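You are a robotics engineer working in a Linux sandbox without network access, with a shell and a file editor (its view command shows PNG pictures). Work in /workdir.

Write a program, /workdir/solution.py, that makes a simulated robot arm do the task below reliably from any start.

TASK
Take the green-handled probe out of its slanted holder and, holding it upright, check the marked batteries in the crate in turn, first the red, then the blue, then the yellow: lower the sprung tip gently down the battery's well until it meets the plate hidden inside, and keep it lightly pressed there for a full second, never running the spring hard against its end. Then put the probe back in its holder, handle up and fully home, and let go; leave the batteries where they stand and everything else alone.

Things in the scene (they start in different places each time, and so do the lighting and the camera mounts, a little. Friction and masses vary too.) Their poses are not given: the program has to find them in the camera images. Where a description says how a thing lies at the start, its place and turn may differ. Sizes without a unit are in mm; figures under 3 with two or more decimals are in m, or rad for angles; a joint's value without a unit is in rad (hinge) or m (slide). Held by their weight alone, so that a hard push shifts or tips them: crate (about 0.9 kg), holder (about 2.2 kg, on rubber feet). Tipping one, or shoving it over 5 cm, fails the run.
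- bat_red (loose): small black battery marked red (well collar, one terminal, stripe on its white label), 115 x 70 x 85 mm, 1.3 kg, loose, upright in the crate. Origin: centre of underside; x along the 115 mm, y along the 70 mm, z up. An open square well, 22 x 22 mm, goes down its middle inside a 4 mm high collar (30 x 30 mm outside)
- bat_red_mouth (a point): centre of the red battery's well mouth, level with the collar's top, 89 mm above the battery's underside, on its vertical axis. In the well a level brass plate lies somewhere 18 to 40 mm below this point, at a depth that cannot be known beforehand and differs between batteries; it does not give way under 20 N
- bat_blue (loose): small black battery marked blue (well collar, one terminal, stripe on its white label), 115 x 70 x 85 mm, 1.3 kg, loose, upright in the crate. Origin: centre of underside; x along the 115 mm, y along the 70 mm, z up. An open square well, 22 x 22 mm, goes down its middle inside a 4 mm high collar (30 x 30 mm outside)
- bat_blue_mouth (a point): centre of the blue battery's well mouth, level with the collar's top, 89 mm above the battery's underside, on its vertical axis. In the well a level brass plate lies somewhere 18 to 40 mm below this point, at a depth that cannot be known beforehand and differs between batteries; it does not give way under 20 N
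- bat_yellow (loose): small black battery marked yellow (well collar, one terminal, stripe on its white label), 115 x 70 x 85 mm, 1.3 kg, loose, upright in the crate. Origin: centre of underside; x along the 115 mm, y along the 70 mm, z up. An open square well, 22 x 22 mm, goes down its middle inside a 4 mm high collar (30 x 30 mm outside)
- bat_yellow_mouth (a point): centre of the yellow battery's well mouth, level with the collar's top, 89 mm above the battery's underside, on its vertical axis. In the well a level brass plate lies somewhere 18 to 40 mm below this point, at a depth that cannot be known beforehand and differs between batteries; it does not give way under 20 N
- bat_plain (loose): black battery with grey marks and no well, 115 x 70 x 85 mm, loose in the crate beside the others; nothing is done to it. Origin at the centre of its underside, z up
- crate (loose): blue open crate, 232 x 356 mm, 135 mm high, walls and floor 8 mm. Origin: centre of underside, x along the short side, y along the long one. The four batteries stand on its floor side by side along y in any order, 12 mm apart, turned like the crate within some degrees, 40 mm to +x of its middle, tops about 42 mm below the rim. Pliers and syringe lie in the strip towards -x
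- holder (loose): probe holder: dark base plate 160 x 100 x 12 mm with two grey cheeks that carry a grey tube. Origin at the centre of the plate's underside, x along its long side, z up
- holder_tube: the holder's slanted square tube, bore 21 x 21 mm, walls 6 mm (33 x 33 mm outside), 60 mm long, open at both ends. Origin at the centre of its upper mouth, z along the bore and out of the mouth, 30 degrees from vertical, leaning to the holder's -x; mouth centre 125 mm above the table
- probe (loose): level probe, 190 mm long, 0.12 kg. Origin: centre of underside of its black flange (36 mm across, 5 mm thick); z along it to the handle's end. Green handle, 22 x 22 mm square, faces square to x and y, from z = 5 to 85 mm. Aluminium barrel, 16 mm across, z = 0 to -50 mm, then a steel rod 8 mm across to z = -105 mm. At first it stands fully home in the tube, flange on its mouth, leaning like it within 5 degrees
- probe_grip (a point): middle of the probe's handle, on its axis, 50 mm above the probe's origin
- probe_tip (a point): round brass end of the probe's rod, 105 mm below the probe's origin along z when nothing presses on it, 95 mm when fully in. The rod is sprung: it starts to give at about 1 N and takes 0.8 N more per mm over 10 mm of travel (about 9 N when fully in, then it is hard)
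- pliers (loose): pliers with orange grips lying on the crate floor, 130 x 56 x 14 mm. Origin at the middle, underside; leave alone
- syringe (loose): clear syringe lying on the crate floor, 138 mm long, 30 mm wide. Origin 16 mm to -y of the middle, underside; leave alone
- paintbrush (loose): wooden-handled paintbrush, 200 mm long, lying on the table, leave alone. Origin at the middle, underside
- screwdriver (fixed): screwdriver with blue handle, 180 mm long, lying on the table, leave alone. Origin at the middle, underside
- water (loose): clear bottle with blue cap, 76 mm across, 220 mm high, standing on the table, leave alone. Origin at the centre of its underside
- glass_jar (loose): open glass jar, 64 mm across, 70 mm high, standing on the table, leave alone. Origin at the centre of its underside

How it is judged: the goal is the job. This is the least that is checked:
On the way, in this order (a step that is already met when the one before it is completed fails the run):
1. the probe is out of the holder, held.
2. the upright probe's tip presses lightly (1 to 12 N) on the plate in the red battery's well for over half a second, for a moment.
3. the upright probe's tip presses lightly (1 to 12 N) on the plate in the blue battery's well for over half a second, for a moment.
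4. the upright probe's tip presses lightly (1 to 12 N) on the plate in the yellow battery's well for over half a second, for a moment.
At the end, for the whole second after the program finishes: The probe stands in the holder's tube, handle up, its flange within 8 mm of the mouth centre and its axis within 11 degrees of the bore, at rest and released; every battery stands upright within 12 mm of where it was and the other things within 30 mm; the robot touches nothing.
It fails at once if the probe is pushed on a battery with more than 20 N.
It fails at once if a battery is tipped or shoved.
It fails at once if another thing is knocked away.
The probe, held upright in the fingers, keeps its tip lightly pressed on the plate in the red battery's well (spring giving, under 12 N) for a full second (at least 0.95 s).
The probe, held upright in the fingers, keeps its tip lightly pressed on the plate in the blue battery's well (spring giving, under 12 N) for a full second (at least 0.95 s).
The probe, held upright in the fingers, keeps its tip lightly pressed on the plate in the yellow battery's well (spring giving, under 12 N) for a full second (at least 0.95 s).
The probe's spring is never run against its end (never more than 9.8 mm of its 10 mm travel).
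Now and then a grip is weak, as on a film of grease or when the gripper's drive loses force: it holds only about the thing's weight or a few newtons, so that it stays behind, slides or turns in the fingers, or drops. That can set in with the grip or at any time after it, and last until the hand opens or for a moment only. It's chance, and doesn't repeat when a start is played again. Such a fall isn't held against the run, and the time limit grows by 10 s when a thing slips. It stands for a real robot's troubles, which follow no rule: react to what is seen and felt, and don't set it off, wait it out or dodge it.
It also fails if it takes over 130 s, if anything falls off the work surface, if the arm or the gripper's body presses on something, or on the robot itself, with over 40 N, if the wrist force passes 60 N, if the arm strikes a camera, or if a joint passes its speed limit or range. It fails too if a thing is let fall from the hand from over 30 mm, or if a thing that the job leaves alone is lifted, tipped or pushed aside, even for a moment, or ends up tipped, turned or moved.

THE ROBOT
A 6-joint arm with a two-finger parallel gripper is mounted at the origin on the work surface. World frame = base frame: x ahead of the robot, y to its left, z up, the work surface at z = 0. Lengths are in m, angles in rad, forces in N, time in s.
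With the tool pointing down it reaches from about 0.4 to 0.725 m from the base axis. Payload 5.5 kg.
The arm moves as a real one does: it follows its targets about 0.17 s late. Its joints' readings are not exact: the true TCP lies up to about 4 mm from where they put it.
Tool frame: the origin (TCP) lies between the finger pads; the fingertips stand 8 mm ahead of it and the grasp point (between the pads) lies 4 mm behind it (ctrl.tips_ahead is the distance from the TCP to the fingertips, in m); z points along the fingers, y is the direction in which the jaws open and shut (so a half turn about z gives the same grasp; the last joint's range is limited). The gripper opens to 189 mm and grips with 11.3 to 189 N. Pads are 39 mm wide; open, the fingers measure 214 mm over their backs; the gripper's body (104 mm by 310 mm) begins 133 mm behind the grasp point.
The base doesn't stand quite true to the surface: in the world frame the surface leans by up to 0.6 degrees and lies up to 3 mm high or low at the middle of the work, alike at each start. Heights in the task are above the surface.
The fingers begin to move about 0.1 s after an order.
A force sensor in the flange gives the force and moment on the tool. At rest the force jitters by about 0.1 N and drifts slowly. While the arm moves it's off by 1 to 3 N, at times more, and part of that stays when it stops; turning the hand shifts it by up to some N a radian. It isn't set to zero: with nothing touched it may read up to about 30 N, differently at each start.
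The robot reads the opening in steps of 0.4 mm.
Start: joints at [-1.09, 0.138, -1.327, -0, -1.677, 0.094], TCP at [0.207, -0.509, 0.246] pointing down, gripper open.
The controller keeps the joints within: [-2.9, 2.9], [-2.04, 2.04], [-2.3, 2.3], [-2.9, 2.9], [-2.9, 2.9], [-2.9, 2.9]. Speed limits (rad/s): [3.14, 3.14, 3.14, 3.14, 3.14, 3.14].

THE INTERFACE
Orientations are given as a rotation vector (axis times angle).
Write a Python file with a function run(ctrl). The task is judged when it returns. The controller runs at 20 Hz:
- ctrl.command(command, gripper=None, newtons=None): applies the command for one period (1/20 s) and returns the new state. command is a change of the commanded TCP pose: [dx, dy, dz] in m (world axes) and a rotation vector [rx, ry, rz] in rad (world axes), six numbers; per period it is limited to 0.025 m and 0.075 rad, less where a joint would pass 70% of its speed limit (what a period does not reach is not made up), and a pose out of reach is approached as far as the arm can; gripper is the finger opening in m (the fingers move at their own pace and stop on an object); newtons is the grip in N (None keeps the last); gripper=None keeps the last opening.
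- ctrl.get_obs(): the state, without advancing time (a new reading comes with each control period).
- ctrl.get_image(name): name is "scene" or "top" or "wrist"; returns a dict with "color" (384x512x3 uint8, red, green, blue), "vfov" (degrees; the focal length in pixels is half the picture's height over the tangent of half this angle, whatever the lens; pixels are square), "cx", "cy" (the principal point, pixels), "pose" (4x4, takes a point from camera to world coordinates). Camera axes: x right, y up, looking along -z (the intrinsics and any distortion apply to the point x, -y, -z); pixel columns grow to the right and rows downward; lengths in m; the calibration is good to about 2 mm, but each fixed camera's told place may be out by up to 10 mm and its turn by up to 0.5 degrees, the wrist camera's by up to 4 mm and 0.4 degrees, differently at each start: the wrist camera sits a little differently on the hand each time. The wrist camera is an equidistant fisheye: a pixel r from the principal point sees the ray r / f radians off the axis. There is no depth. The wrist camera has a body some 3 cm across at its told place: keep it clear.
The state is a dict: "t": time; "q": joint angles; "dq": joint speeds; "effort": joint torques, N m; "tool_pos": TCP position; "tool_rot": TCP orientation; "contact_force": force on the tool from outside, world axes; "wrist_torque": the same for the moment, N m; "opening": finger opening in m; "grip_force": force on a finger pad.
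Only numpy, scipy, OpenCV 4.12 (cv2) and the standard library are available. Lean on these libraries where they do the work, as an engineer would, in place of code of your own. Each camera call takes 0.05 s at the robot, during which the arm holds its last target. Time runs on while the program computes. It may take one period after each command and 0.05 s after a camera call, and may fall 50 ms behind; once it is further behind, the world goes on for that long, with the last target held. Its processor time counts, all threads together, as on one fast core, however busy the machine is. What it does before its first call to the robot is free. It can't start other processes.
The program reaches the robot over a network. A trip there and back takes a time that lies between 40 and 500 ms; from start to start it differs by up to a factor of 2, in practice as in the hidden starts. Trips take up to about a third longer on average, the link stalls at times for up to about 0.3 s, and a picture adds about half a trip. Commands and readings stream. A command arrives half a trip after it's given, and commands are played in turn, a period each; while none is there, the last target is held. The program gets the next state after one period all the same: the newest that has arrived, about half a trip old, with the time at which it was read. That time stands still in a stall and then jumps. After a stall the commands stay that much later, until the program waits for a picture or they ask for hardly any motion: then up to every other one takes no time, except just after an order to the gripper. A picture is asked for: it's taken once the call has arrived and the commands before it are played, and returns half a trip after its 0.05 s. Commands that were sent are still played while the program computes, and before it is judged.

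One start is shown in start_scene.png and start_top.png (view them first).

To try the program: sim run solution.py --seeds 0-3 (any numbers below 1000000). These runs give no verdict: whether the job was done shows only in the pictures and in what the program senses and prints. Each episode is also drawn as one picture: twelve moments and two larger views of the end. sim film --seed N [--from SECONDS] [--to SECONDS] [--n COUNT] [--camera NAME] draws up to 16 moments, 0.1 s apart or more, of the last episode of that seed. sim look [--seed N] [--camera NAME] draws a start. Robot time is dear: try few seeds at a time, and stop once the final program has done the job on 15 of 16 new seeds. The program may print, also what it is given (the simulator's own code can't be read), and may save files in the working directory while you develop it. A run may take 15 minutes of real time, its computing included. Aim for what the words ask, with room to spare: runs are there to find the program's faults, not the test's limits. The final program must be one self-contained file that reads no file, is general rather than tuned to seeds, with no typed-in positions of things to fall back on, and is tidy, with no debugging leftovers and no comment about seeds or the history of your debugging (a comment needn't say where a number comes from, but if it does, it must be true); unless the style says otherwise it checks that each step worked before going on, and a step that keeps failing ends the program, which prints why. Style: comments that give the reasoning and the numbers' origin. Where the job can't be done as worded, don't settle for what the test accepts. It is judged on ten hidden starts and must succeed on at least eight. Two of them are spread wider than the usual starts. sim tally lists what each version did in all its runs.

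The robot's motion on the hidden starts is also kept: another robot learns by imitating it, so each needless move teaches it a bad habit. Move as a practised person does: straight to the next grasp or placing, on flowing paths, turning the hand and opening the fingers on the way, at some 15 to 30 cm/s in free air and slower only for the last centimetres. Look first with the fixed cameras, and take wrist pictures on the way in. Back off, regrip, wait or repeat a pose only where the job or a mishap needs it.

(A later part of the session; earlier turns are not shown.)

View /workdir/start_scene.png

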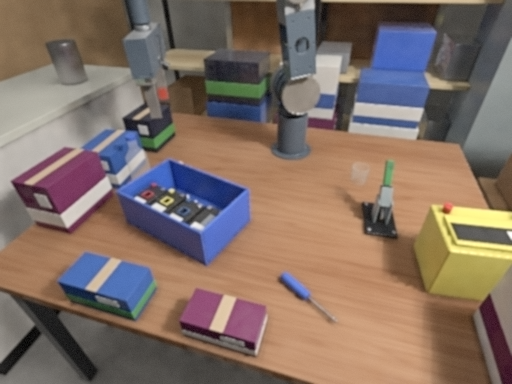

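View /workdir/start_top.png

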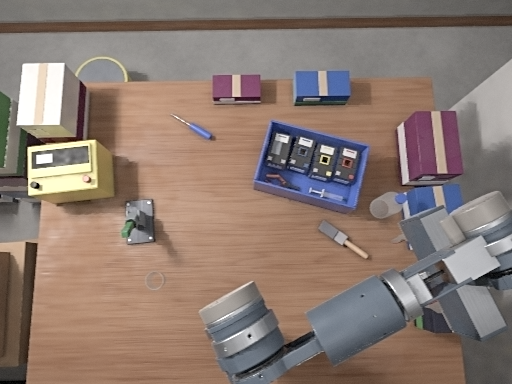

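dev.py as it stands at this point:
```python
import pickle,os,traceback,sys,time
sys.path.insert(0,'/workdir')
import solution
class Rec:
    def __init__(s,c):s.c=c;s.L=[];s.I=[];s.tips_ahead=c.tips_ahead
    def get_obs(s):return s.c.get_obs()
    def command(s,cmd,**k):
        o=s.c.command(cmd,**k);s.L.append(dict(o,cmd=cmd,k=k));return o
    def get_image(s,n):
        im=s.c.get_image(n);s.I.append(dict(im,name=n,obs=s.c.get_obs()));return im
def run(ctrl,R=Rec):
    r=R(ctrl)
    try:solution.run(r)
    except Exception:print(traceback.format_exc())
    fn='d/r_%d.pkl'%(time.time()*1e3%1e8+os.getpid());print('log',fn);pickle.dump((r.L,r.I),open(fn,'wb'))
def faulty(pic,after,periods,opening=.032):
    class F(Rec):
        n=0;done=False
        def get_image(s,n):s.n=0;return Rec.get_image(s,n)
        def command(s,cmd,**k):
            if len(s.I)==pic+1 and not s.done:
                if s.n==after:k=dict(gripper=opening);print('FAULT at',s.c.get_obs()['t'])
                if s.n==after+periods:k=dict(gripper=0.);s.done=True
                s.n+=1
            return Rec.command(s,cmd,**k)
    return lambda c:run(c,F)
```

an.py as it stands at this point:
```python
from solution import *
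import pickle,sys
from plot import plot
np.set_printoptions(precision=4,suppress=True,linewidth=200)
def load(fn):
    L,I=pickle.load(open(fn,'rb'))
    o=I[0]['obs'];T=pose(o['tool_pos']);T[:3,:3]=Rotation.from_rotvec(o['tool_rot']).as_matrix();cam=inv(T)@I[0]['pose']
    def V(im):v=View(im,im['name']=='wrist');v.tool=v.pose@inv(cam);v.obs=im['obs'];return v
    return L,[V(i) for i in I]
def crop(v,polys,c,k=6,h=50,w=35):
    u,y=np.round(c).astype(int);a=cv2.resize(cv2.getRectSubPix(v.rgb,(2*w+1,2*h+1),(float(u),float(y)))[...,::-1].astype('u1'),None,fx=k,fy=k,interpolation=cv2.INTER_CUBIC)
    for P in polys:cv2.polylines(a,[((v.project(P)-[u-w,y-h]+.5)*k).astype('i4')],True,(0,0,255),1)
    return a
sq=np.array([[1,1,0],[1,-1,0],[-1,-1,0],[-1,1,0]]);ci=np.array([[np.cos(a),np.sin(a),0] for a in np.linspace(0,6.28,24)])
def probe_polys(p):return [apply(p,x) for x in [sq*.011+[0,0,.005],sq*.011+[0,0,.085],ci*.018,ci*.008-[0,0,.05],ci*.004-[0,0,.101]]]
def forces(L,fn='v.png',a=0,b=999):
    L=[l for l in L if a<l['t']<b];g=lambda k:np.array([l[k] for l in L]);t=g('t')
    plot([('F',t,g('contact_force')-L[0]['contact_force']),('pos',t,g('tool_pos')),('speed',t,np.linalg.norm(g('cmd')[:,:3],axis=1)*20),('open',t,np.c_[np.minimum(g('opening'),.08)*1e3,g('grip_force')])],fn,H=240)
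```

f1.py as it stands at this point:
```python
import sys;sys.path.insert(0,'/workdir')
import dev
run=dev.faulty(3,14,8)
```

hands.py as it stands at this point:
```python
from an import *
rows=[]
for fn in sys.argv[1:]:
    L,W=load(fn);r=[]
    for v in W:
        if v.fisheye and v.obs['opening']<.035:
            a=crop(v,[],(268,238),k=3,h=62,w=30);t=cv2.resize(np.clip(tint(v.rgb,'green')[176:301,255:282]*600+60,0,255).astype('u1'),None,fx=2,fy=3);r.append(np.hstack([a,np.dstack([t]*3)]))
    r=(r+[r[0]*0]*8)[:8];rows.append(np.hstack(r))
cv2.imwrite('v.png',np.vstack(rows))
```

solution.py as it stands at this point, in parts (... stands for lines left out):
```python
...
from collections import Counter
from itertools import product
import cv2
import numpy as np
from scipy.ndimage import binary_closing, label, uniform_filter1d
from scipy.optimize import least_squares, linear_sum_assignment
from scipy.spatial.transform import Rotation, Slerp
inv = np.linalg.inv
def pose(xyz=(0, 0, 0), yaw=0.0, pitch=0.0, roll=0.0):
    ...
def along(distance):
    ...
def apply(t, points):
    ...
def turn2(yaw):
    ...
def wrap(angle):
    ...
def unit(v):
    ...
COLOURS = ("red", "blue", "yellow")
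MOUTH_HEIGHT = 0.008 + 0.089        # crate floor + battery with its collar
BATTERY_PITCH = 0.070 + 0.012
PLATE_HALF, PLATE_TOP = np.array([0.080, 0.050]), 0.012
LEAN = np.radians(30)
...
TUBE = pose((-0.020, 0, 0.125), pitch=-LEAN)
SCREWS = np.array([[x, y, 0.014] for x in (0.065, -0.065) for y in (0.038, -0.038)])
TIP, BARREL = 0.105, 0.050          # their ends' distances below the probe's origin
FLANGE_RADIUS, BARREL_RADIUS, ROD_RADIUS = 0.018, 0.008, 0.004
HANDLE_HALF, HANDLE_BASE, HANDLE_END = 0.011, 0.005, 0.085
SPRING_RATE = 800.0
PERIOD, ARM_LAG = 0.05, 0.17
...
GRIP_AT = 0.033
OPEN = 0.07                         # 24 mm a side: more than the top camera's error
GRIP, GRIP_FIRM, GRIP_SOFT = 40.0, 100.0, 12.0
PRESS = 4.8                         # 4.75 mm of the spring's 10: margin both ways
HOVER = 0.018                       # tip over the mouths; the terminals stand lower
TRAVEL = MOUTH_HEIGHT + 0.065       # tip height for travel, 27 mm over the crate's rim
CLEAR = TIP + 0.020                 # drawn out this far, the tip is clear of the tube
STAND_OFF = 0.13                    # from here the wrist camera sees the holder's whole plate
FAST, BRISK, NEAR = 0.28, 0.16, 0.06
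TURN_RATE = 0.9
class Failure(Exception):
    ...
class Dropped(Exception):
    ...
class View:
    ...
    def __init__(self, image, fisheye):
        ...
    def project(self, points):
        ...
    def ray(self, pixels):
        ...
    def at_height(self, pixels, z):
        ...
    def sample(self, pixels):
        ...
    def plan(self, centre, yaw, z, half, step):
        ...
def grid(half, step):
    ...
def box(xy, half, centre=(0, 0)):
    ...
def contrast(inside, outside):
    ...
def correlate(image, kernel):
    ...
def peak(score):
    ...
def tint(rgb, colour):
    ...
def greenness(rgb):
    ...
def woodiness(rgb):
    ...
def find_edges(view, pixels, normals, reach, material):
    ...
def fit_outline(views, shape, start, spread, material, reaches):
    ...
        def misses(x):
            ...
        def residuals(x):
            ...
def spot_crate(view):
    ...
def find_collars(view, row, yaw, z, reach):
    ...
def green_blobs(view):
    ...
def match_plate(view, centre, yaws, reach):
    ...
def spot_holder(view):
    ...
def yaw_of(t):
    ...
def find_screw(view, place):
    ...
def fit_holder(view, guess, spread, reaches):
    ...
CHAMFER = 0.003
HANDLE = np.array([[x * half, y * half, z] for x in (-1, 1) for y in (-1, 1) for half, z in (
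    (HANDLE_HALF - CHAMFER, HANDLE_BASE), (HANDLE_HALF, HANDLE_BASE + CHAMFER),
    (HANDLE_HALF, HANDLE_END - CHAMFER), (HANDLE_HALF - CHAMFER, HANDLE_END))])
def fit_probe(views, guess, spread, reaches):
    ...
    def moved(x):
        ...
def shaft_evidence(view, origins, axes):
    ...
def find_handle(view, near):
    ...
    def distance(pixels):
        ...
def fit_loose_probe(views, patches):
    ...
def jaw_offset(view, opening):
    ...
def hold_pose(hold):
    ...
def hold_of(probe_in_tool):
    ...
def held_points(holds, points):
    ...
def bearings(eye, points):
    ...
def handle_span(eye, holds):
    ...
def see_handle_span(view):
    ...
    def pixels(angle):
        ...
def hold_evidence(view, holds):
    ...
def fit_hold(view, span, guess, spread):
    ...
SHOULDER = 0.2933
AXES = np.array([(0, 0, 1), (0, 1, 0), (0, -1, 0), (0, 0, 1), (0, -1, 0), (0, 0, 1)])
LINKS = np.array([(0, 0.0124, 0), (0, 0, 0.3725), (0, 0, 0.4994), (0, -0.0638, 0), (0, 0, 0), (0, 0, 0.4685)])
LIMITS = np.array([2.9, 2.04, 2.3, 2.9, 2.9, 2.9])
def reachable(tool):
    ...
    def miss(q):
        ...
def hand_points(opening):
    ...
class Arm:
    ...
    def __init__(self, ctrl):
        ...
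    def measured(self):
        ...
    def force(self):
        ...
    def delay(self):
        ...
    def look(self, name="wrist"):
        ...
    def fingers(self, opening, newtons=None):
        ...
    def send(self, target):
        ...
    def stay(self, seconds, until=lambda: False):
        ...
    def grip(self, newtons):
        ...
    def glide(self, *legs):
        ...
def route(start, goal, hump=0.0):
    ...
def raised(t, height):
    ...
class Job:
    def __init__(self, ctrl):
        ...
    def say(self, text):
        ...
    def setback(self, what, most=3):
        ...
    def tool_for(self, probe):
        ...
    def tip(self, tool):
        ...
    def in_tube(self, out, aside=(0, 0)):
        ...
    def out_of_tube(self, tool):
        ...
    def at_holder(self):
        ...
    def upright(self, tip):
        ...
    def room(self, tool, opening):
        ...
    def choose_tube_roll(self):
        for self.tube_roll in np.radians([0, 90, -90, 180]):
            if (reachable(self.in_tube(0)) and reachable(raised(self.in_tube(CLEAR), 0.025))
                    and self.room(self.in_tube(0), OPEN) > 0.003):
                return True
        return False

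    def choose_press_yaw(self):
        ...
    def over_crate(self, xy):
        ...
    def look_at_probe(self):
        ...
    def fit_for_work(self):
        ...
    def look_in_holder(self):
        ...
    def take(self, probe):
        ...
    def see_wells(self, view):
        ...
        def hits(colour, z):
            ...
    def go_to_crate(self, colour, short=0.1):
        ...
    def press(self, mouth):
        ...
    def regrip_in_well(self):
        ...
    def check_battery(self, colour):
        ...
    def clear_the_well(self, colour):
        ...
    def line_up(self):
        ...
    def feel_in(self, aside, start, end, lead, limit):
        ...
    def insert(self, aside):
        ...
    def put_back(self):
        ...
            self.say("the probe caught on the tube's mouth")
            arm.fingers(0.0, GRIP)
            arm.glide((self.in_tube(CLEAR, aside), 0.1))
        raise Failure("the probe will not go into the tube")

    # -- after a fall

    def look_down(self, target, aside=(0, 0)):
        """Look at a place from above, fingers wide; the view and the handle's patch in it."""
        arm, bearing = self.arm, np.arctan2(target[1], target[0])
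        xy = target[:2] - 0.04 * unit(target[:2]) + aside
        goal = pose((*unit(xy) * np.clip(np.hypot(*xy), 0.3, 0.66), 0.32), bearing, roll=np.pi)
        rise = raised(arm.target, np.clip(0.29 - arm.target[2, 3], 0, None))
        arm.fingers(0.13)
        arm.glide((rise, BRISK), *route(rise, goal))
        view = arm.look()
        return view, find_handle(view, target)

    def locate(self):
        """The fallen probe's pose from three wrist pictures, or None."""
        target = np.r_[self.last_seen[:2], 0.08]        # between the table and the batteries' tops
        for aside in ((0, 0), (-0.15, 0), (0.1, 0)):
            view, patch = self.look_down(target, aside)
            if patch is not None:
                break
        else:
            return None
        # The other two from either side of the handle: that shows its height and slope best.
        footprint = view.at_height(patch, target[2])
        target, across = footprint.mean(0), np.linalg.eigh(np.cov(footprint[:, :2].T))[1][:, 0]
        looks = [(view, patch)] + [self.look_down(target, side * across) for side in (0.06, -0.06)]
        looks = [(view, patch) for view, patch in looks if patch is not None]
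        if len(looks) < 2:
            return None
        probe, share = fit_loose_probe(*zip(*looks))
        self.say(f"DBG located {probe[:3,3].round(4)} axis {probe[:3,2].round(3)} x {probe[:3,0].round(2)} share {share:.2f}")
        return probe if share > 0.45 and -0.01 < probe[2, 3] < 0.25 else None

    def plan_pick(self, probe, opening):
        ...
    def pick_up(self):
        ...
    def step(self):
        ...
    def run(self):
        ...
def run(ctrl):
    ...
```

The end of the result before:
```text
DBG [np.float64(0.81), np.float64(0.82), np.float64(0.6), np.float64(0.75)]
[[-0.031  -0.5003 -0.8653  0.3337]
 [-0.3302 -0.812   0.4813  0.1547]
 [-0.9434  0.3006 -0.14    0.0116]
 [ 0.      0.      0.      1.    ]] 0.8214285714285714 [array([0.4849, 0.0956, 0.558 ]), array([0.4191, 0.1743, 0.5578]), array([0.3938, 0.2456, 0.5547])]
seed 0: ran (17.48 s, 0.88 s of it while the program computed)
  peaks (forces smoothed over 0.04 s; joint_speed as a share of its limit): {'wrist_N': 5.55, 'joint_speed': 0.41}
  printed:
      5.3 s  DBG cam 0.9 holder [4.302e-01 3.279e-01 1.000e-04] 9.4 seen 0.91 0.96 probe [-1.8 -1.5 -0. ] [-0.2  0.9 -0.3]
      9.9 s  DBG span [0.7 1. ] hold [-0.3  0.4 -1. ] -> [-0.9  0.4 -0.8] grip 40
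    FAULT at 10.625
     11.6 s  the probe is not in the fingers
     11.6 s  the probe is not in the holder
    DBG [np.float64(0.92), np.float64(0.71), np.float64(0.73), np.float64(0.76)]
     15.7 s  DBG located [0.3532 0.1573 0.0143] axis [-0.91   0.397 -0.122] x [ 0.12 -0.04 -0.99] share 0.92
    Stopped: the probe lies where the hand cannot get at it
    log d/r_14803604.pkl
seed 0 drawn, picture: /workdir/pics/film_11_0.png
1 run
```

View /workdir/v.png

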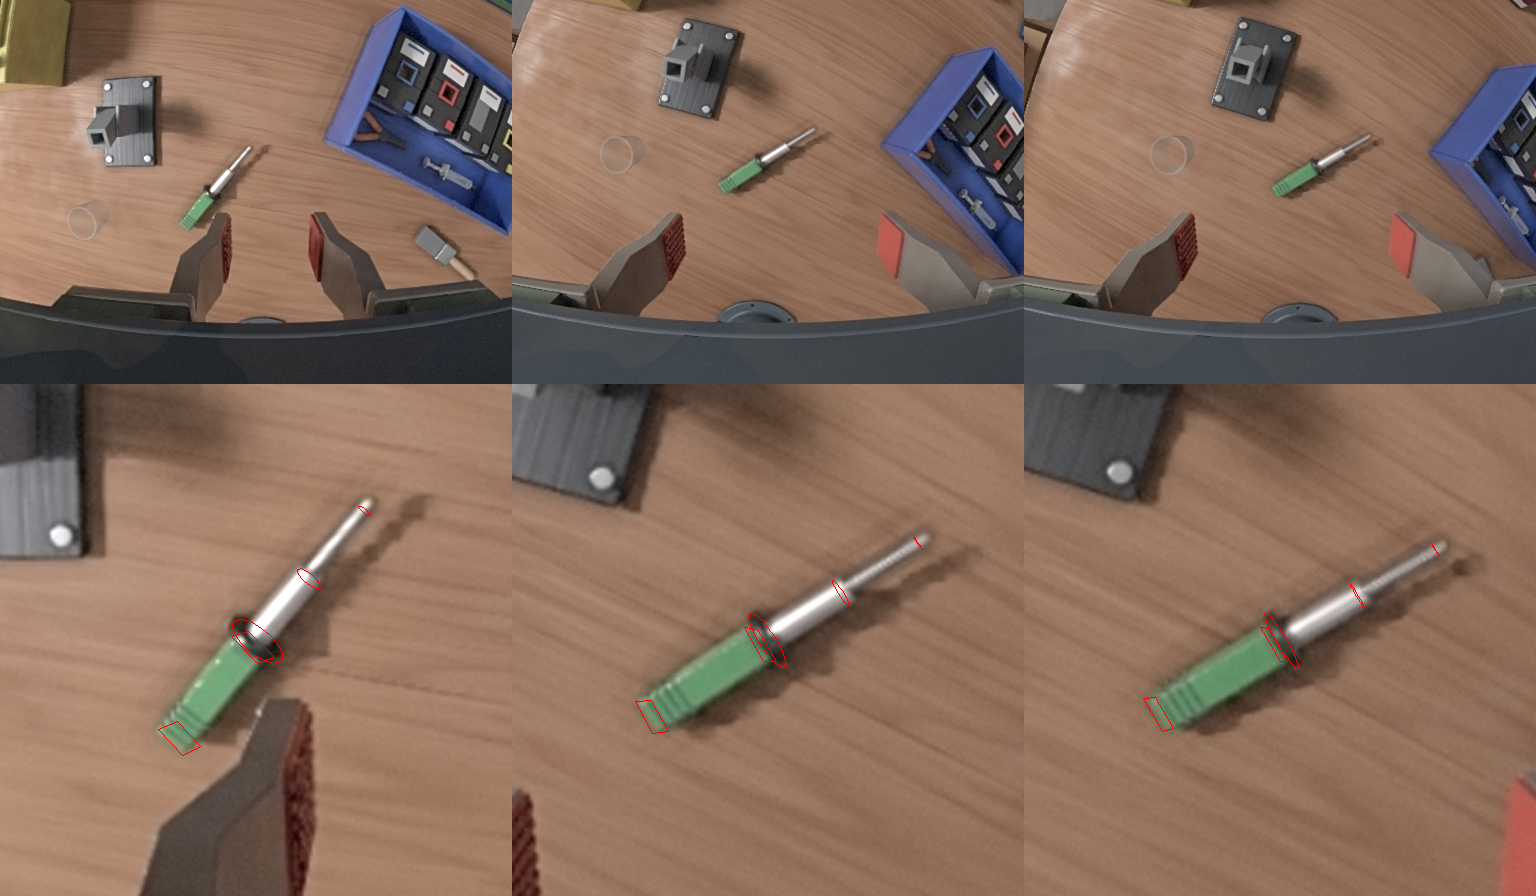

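```bash
cd /workdir; cat > cov.py <<'E'
from solution import *
import pickle,time
res=pickle.load(open('d/res.pkl','rb'));rng=np.random.default_rng(0);C=Counter()
for it in range(120):
    h,pl=res[it%42];j=Job.__new__(Job);j.holder=pose((*h[2],0),h[1]);j.mouths={c:np.r_[p,.097] for c,p in zip(COLOURS,pl)}
    d=pl[pl[:,1].argmax()]-pl[pl[:,1].argmin()];j.row_yaw=np.arctan2(d[1],d[0])-np.pi/2;j.row=pl.mean(0);j.tube_roll=0;msg=[];j.say=msg.append
    a=j.holder[:2,3]-[.08,0];p=a+rng.uniform(.1,.6)*(j.row-a)+rng.normal(0,.04,2)
    P=pose((*p,.018),rng.uniform(-3.14,3.14),np.radians(95))
    if j.room(pose((*p,.03),roll=np.pi)@along(0),0)<.02:continue
    t=time.time()
    try:j.plan_pick(P,.05);C[msg[0].split()[5]+' '+msg[0].split()[-1]]+=1
    except Failure:C['fail']+=1;print(p.round(2),np.degrees(wrap(np.arctan2(-P[1,2],-P[0,2])-np.arctan2(p[1],p[0]))).round(),np.round(h[2],2),round(time.time()-t,1))
print(C)
E
OMP_NUM_THREADS=1 python3 cov.py
```

```text
[0.5  0.21] 106.0 [0.55 0.32] 0.2
[0.5  0.17] -154.0 [0.56 0.26] 0.2
[0.54 0.2 ] -2.0 [0.57 0.39] 0.2
[0.53 0.16] -168.0 [0.65 0.2 ] 0.2
[0.47 0.14] -43.0 [0.6  0.23] 0.3
[ 0.53 -0.  ] 104.0 [0.61 0.22] 0.2
[0.38 0.12] 159.0 [0.43 0.2 ] 0.2
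[0.54 0.19] 5.0 [0.57 0.29] 0.2
[0.48 0.18] 110.0 [0.53 0.32] 0.2
[0.43 0.15] -75.0 [0.45 0.24] 0.2
[0.43 0.14] 163.0 [0.49 0.36] 0.2
[0.45 0.12] -169.0 [0.44 0.35] 0.2
[0.43 0.17] -110.0 [0.46 0.29] 0.2
[0.5  0.14] -52.0 [0.56 0.24] 0.3
[0.49 0.2 ] 48.0 [0.55 0.32] 0.3
[0.46 0.14] -165.0 [0.5  0.26] 0.2
[0.55 0.05] -172.0 [0.62 0.33] 0.2
[0.53 0.23] -173.0 [0.53 0.32] 0.2
[0.55 0.16] 40.0 [0.49 0.36] 0.2
[0.5  0.14] 124.0 [0.44 0.35] 0.2
[0.46 0.19] -164.0 [0.51 0.28] 0.2
[0.39 0.07] -162.0 [0.46 0.29] 0.2
Counter({'fail': 22, '90 -1.6': 11, '90 1.6': 4, '90 0.0': 4, '75 1.6': 3, '75 -1.6': 3, '75 0.0': 3, '45 0.0': 2, '60 0.0': 1, '60 1.6': 1})
```

```bash
cd /workdir; python3 - <<'E'
s=open('solution.py').read()
def rep(a,b):
    global s
    assert s.count(a)==1,a
    s=s.replace(a,b)
rep('''            if (reachable(self.in_tube(0)) and reachable(raised(self.in_tube(CLEAR), 0.025))
                    and self.room(self.in_tube(0), OPEN) > 0.003):''','''            home = self.in_tube(0)
            # Not with the hand near level: the wrist would sweep low over things that are not mapped.
            if (home[2, 2] < -0.35 and self.room(home, OPEN) > 0.003
                    and reachable(home) and reachable(raised(self.in_tube(CLEAR), 0.025))):''')
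rep('''    def look_down(self, target, aside=(0, 0)):
        """Look at a place from above, fingers wide; the view and the handle's patch in it."""
        arm, bearing = self.arm, np.arctan2(target[1], target[0])
''','''    def look_down(self, target, aside):
        """Look at a place from above, fingers wide; the view and the handle's patch in it.
        The hand keeps one heading, so the camera's mounting error is the same in all views."""
        arm, bearing = self.arm, np.arctan2(self.last_seen[1], self.last_seen[0])
''')
rep('''        return probe if share > 0.45 and -0.01 < probe[2, 3] < 0.25 else None
''','''        if share < 0.45 or not -0.01 < probe[2, 3] < 0.25:
            return None
        resting = self.holder[2, 3] + FLANGE_RADIUS
        if probe[2, 3] < resting + 0.008:       # on the table, its flange gives the height better than the pictures
            eye = np.mean([view.pose[:3, 3] for view, _ in looks], 0)
            probe[:3, 3] = eye + (probe[:3, 3] - eye) * (resting - eye[2]) / (probe[2, 3] - eye[2])
        return probe
''')
open('solution.py','w').write(s)
E
cat >> dev.py <<'E'
def on_lift(pic,skip,periods,opening=.026):
    """fingers part while the hand rises after picture `pic`"""
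    class F(Rec):
        n=None;done=False;up=0
        def command(s,cmd,**k):
            if len(s.I)==pic+1 and not s.done:
                s.up+=max(cmd[2],0)
                if s.n is None and s.up>skip:s.n=0;k=dict(gripper=opening);print('FAULT at',s.c.get_obs()['t'])
                if s.n==periods:k=dict(gripper=0.);s.done=True
                if s.n is not None:s.n+=1
            return Rec.command(s,cmd,**k)
        def get_image(s,n):
            if s.n is not None and not s.done:
                for i in range(4):Rec.command(s,[0]*6)
                Rec.command(s,[0]*6,gripper=0.);s.done=True
                for i in range(6):Rec.command(s,[0]*6)
            return Rec.get_image(s,n)
    return lambda c:run(c,F)
E
mk(){ printf "import sys;sys.path.insert(0,'/workdir')\nimport dev\nrun=dev.$2\n" > $1.py; }; mk f2 'on_lift(4,.003,6)'; mk f3 'on_lift(5,.003,40,.06)'; mk f4 'on_lift(2,.003,40,.03)'
sim run f2.py --seeds 6 | grep -v wells; sim run f3.py --seeds 7| grep -v wells; sim run f4.py --seeds 8| grep -v wells
```

```text
seed 6: ran (65.69 s, 0.5 s of it while the program computed)
  peaks (forces smoothed over 0.04 s; joint_speed as a share of its limit): {'wrist_N': 5.99, 'joint_speed': 0.4}
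  printed:
      5.2 s  DBG cam 1.8 holder [0.5683 0.2162 0.0035] -6.6 seen 1.00 0.93 probe [-2.1 -0.3  0. ] [ 0.9  0.6 -0.2]
      9.8 s  DBG span [-0.8 -1.6] hold [-0.3  0.4 -0.6] -> [ 0.7  0.4 -0.4] grip 40
     12.2 s  DBG span [-0.1  1.1] hold [ 0.7  0.4 -0.4] -> [ 0.7  0.4 -0.4] grip 40
     17.9 s  tip held at 4.9 N, 25 mm down DBG dz 0.8 lat [0.0002 0.    ] delay 0.74
    FAULT at 18.125
     19.4 s  DBG span [ -5.6 -10.3] hold [ 0.7  0.4 -0.4] -> [-1.6 22.  -0.1] grip 40
     19.4 s  the probe has moved in the fingers
     19.4 s  red battery checked
     19.4 s  the probe stayed behind in a well
     25.3 s  tip held at 5.1 N, 25 mm down DBG dz 0.0 lat [ 0.0002 -0.0002] delay 0.74
     28.1 s  DBG span [-1.9 -2.3] hold [-1.6 22.  -0.1] -> [ 0.1 22.  -0.8] grip 40
     36.1 s  tip held at 4.8 N, 27 mm down DBG dz 0.0 lat [ 0.0002 -0.0001] delay 0.74
     37.8 s  DBG span [ 0.1 -0.1] hold [ 0.1 22.  -0.8] -> [ 0.1 22.  -0.8] grip 40
     37.8 s  blue battery checked
     49.4 s  tip held at 4.8 N, 41 mm down DBG dz 0.0 lat [ 0.0002 -0.0003] delay 0.74
     51.0 s  DBG span [ 0.1 -0.1] hold [ 0.1 22.  -0.8] -> [ 0.1 22.  -0.8] grip 40
     51.0 s  yellow battery checked
     54.0 s  DBG span [ 0.  -0.6] hold [ 0.1 22.  -0.8] -> [ 0.1 22.  -0.8] grip 40
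     54.0 s  DBG holder moved [-0.4  0.1  0. ] 0.0 0.68
     64.2 s  DBG cam 0.0 holder [0.5682 0.2161 0.0033] -6.6 seen 1.00 0.98 probe [-1.8  0.6  0. ] [ 0.1  0.3 -0.7]
     64.2 s  the probe is home
    log d/r_14937545.pkl
seed 6 drawn, picture: /workdir/pics/film_12_6.png
1 run
seed 7: ran (79.86 s, 0.98 s of it while the program computed)
  peaks (forces smoothed over 0.04 s; joint_speed as a share of its limit): {'wrist_N': 10.99, 'joint_speed': 0.38}
  printed:
      5.0 s  DBG cam -0.4 holder [0.5284 0.2195 0.0015] 13.1 seen 0.88 0.99 probe [-1.7 -0.3 -0. ] [-0.5  0.7 -0.7]
      9.5 s  DBG span [0.  0.5] hold [-0.5  0.5  2.2] -> [-0.6  0.5  2.7] grip 40
     11.8 s  DBG span [-0.2 -0.3] hold [-0.6  0.5  2.7] -> [-0.6  0.5  2.7] grip 40
     17.5 s  tip held at 4.7 N, 28 mm down DBG dz 0.0 lat [ 0.0002 -0.0002] delay 0.70
     18.9 s  DBG span [-0.   0.9] hold [-0.6  0.5  2.7] -> [-0.6  0.5  2.7] grip 40
     18.9 s  red battery checked
     23.8 s  tip held at 4.6 N, 23 mm down DBG dz 0.9 lat [ 0.0002 -0.0002] delay 0.70
    FAULT at 24.0417
     25.8 s  DBG span [-14.3 -27.2] hold [-0.6  0.5  2.7] -> [ 0.6 42.   3.1] grip 40
     25.8 s  the probe has moved in the fingers
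     25.8 s  blue battery checked
     25.8 s  the probe stayed behind in a well
     28.7 s  tip held at 6.6 N, 32 mm down DBG dz 0.0 lat [ 0.     -0.0002] delay 0.70
     31.4 s  DBG span [0.6 1. ] hold [ 0.6 42.   3.1] -> [ 0.1 41.   2.4] grip 40
     31.4 s  the probe must be taken anew
     34.2 s  DBG span [0.2 0.9] hold [ 0.1 41.   2.4] -> [ 0.1 41.   2.4] grip 40
     34.2 s  DBG holder moved [-0.7  0.5  0. ] 0.0 0.68
     43.7 s  DBG cam 0.0 holder [0.528  0.2198 0.001 ] 13.0 seen 0.98 1.00 probe [-1.6  0.4 -0. ] [-0.2  0.7  0.2]
     48.2 s  DBG span [-5.  -7.8] hold [-0.2  0.4  2.3] -> [-6.7 31.   8.1] grip 40
     48.2 s  the probe has moved in the fingers
     48.2 s  the probe must be taken anew
     54.5 s  DBG cam 0.0 holder [0.5279 0.2198 0.0014] 13.0 seen 0.98 1.00 probe [-1.8  0.5 -0. ] [-0.3  1.   0.2]
     59.1 s  DBG span [-0.3 -0.1] hold [-0.3  0.5  1.9] -> [-0.1  0.5  2.1] grip 40
     61.3 s  DBG span [ 0.  -0.3] hold [-0.1  0.5  2.1] -> [-0.1  0.5  2.1] grip 40
     68.3 s  tip held at 4.8 N, 37 mm down DBG dz 1.6 lat [ 0.0002 -0.0004] delay 0.70
     69.8 s  DBG span [-38.   1.] hold [-0.1  0.5  2.1] -> [-0.1  0.5  2.1] grip 40
     69.8 s  yellow battery checked
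     72.5 s  DBG span [0. 0.] hold [-0.1  0.5  2.1] -> [-0.1  0.5  2.1] grip 40
     72.5 s  DBG holder moved [-0.1 -0.1  0. ] 0.2 0.68
     78.4 s  DBG cam 0.0 holder [0.5279 0.2197 0.0017] 13.1 seen 0.93 1.00 probe [-2.  0. -0.] [-0.3  1.1 -0.2]
     78.4 s  the probe is home
    log d/r_15035357.pkl
seed 7 drawn, picture: /workdir/pics/film_13_7.png
1 run
seed 8: ran (59.71 s, 0.28 s of it while the program computed)
  peaks (forces smoothed over 0.04 s; joint_speed as a share of its limit): {'wrist_N': 27.37, 'joint_speed': 0.41}
  printed:
      4.4 s  DBG cam -0.9 holder [0.5343 0.1601 0.0015] -5.4 seen 0.98 0.96 probe [-2.3 -0.7 -0. ] [-0.5  0.5 -0.8]
    FAULT at 6.8417
      9.3 s  the probe is not in the fingers
      9.6 s  DBG cam 0.3 holder [ 0.5345  0.1602 -0.0009] -5.5 seen 0.75 0.92 probe [-3.2 -0.6 -0. ] [-0.2  6.6 -0.6]
     14.7 s  DBG span [3.2 7.2] hold [-0.3  0.4 -6.6] -> [-10.   15.   -1.8] grip 40
     14.7 s  the probe has moved in the fingers
     14.7 s  the probe must be taken anew
     15.8 s  DBG span [ 0.1 -0.1] hold [-10.   15.   -1.8] -> [-10.   15.   -1.8] grip 100
     15.8 s  DBG holder moved [3.1 3.6 0. ] 0.6 0.62
     24.6 s  DBG cam -0.3 holder [0.538  0.163  0.0014] -4.9 seen 0.96 1.00 probe [-2.3  0.3  0. ] [-0.4  0.6 -0.5]
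     29.0 s  DBG span [ 0.2 -0.8] hold [ 0.1  0.1 -0.6] -> [ 0.4  0.1 -0.4] grip 40
     30.7 s  DBG span [-0.1  0. ] hold [ 0.4  0.1 -0.4] -> [ 0.4  0.1 -0.4] grip 40
     35.7 s  tip held at 5.2 N, 28 mm down DBG dz 0.9 lat [0.0001 0.0002] delay 0.59
     37.0 s  DBG span [-0.1  0.8] hold [ 0.4  0.1 -0.4] -> [ 0.4  0.1 -0.4] grip 40
     37.0 s  red battery checked
     43.0 s  tip held at 5.6 N, 33 mm down DBG dz 0.2 lat [0. 0.] delay 0.58
     44.4 s  DBG span [-0.1  0.7] hold [ 0.4  0.1 -0.4] -> [ 0.4  0.1 -0.4] grip 40
     44.4 s  blue battery checked
     48.6 s  tip held at 5.7 N, 21 mm down DBG dz 0.6 lat [0. 0.] delay 0.57
     49.9 s  DBG span [-0.1  0.8] hold [ 0.4  0.1 -0.4] -> [ 0.4  0.1 -0.4] grip 40
     49.9 s  yellow battery checked
     52.7 s  DBG span [0.1 0.1] hold [ 0.4  0.1 -0.4] -> [ 0.4  0.1 -0.4] grip 40
     52.7 s  DBG holder moved [-0.5 -0.   0. ] 0.1 0.66
     58.2 s  DBG cam 0.0 holder [0.5377 0.1631 0.001 ] -5.0 seen 0.98 1.00 probe [-2.4 -0.6 -0. ] [-0.6  0.9 -0.2]
     58.2 s  the probe is home
    log d/r_15115923.pkl
seed 8 drawn, picture: /workdir/pics/film_14_8.png
1 run
```

```bash
cd /workdir; sed -i 's/r=(r+\[r\[0\]\*0\]\*8)\[:8\];rows.append(np.hstack(r))/r=(r+[r[0]*0]*8)[:(len(r)+7)\/\/8*8];rows+=[np.hstack(r[i:i+8]) for i in range(0,len(r),8)]/' hands.py; python3 hands.py d/r_15035357.pkl d/r_15115923.pkl;  python3 -c "
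from an import *
L,W=load('d/r_15035357.pkl');forces(L,'v2.png',20,60)"
```

View /workdir/v.png

View /workdir/v2.png

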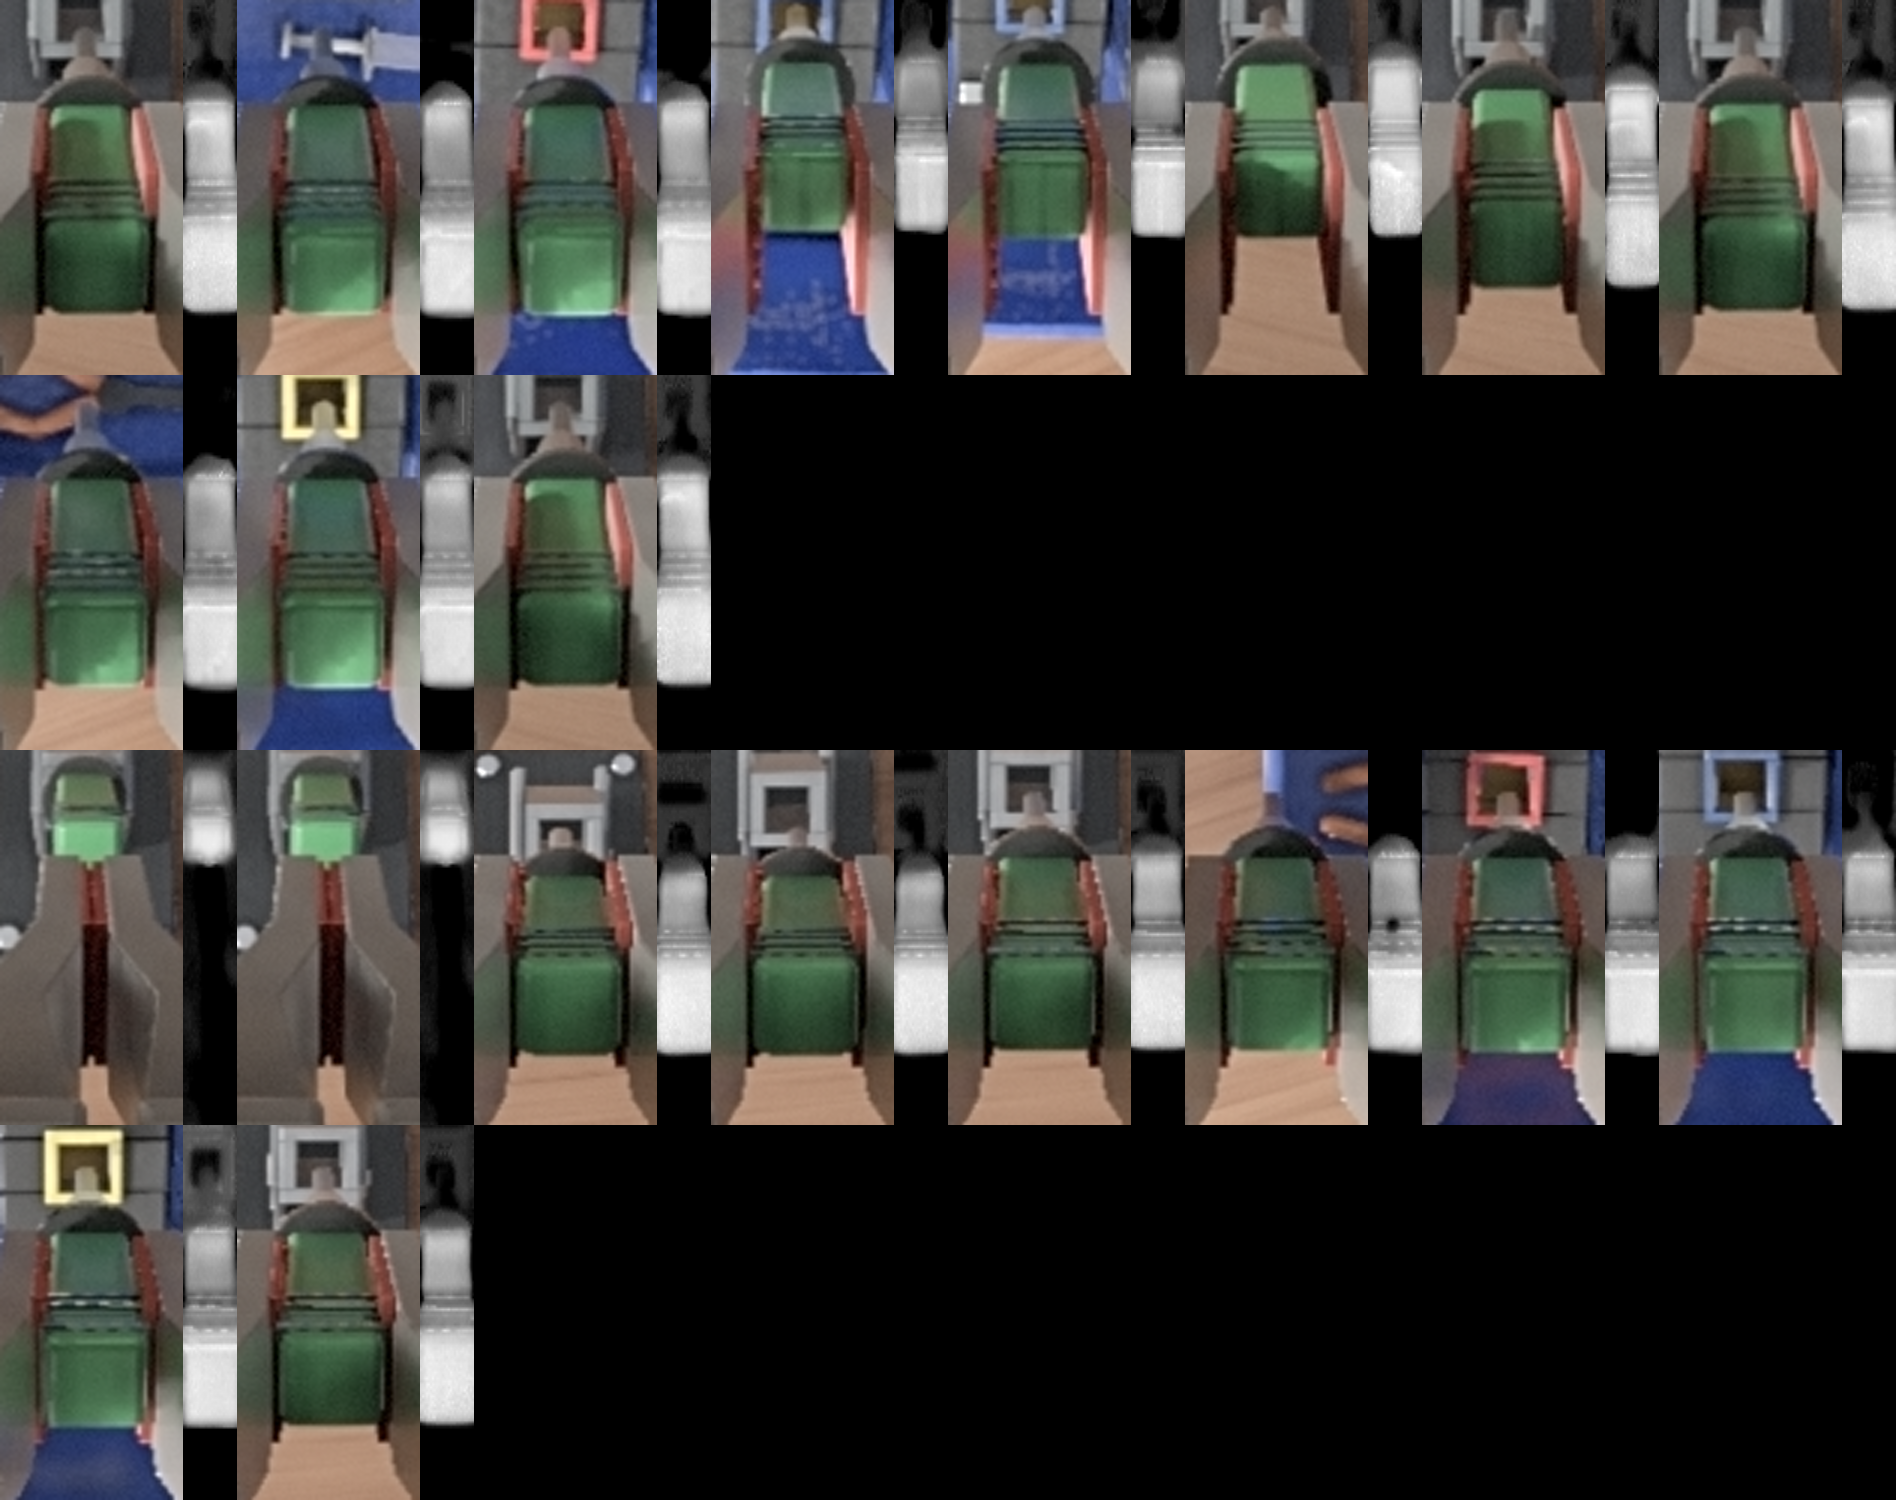

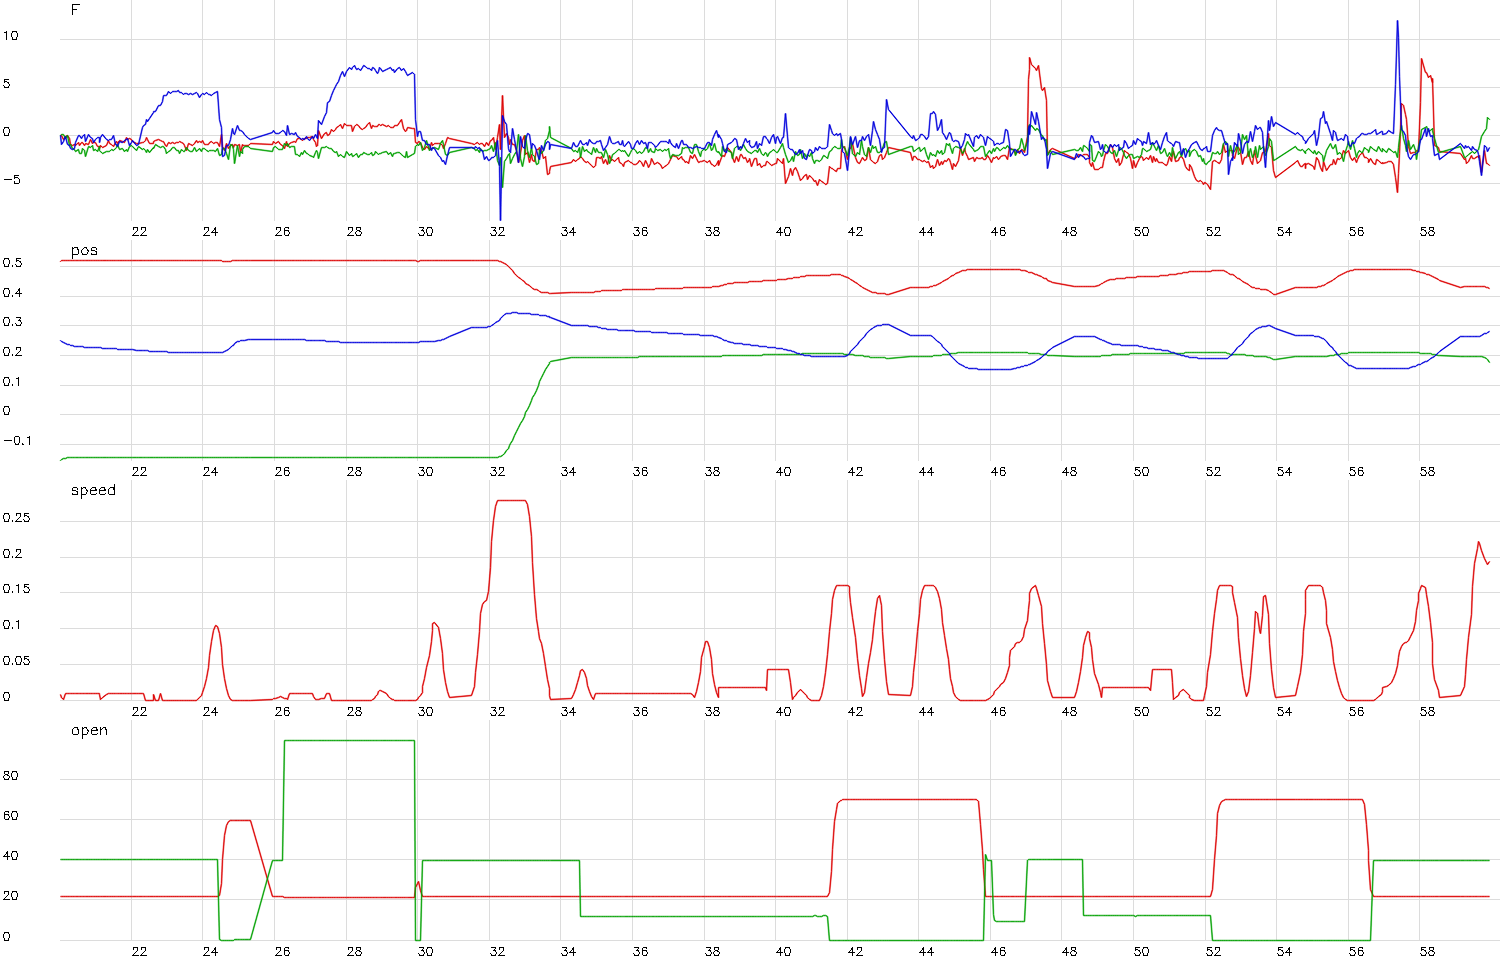

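```bash
cd /workdir; cat > t14.py <<'E'
from an import *
import glob
def width(view,span):
    eye=apply(inv(view.tool),view.pose[:3,3]);ang=span[1]-np.linspace(7,20,8)/view.focal
    mid=np.c_[eye[0]-.22*np.sin(ang),0*ang,eye[2]+.22*np.cos(ang)];o=[]
    for s in(1,-1):
        at=view.project(apply(view.tool,mid+[0,s*.010,0]));n=unit(view.project(apply(view.tool,mid+[0,s*.011,0]))-at)
        d,seen=find_edges(view,at,n,6,greenness);o.append(np.median(d)+.01/.22*view.focal)
    return sum(o)
for fn in ['d/r_14674857.pkl','d/r_14644618.pkl','d/r_14648720.pkl','d/r_14181541.pkl','d/r_14189348.pkl','d/r_14937545.pkl','d/r_15035357.pkl','d/r_15115923.pkl']:
    L,W=load(fn);e=jaw_offset(W[2],.07);r=[]
    for v in W[3:]:
        if not .015<v.obs['opening']<.03:continue
        v.pose[:3,3]-=e*v.tool[:3,1];sp=see_handle_span(v);r.append('%.0f:%.1f'%(sp[1]*v.focal,width(v,sp)))
    print(*r)
E
python3 t14.py
```

```text
163:34.3 163:34.5 163:35.7 154:34.8 148:33.1 148:33.7 148:34.7
164:34.1 164:34.2 164:33.5 165:34.3 165:33.5 164:34.3
164:33.8 164:33.5 163:33.7 164:34.0 164:33.2 164:32.6
167:36.8 166:35.4 166:32.3 166:33.0 166:35.2 166:36.7
167:35.8 167:35.3 167:34.8 167:34.9 166:34.5 167:35.8
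163:33.9 164:33.3 152:27.3 149:27.9 149:27.8 149:27.3 149:27.9
168:34.4 167:33.8 168:33.5 140:26.0 141:26.2 142:28.3 159:28.2 167:33.8 166:33.8 168:33.6 167:33.7
165:34.5 165:34.5 163:34.3 163:34.2 164:34.4 164:32.9 164:33.3 163:34.4
```

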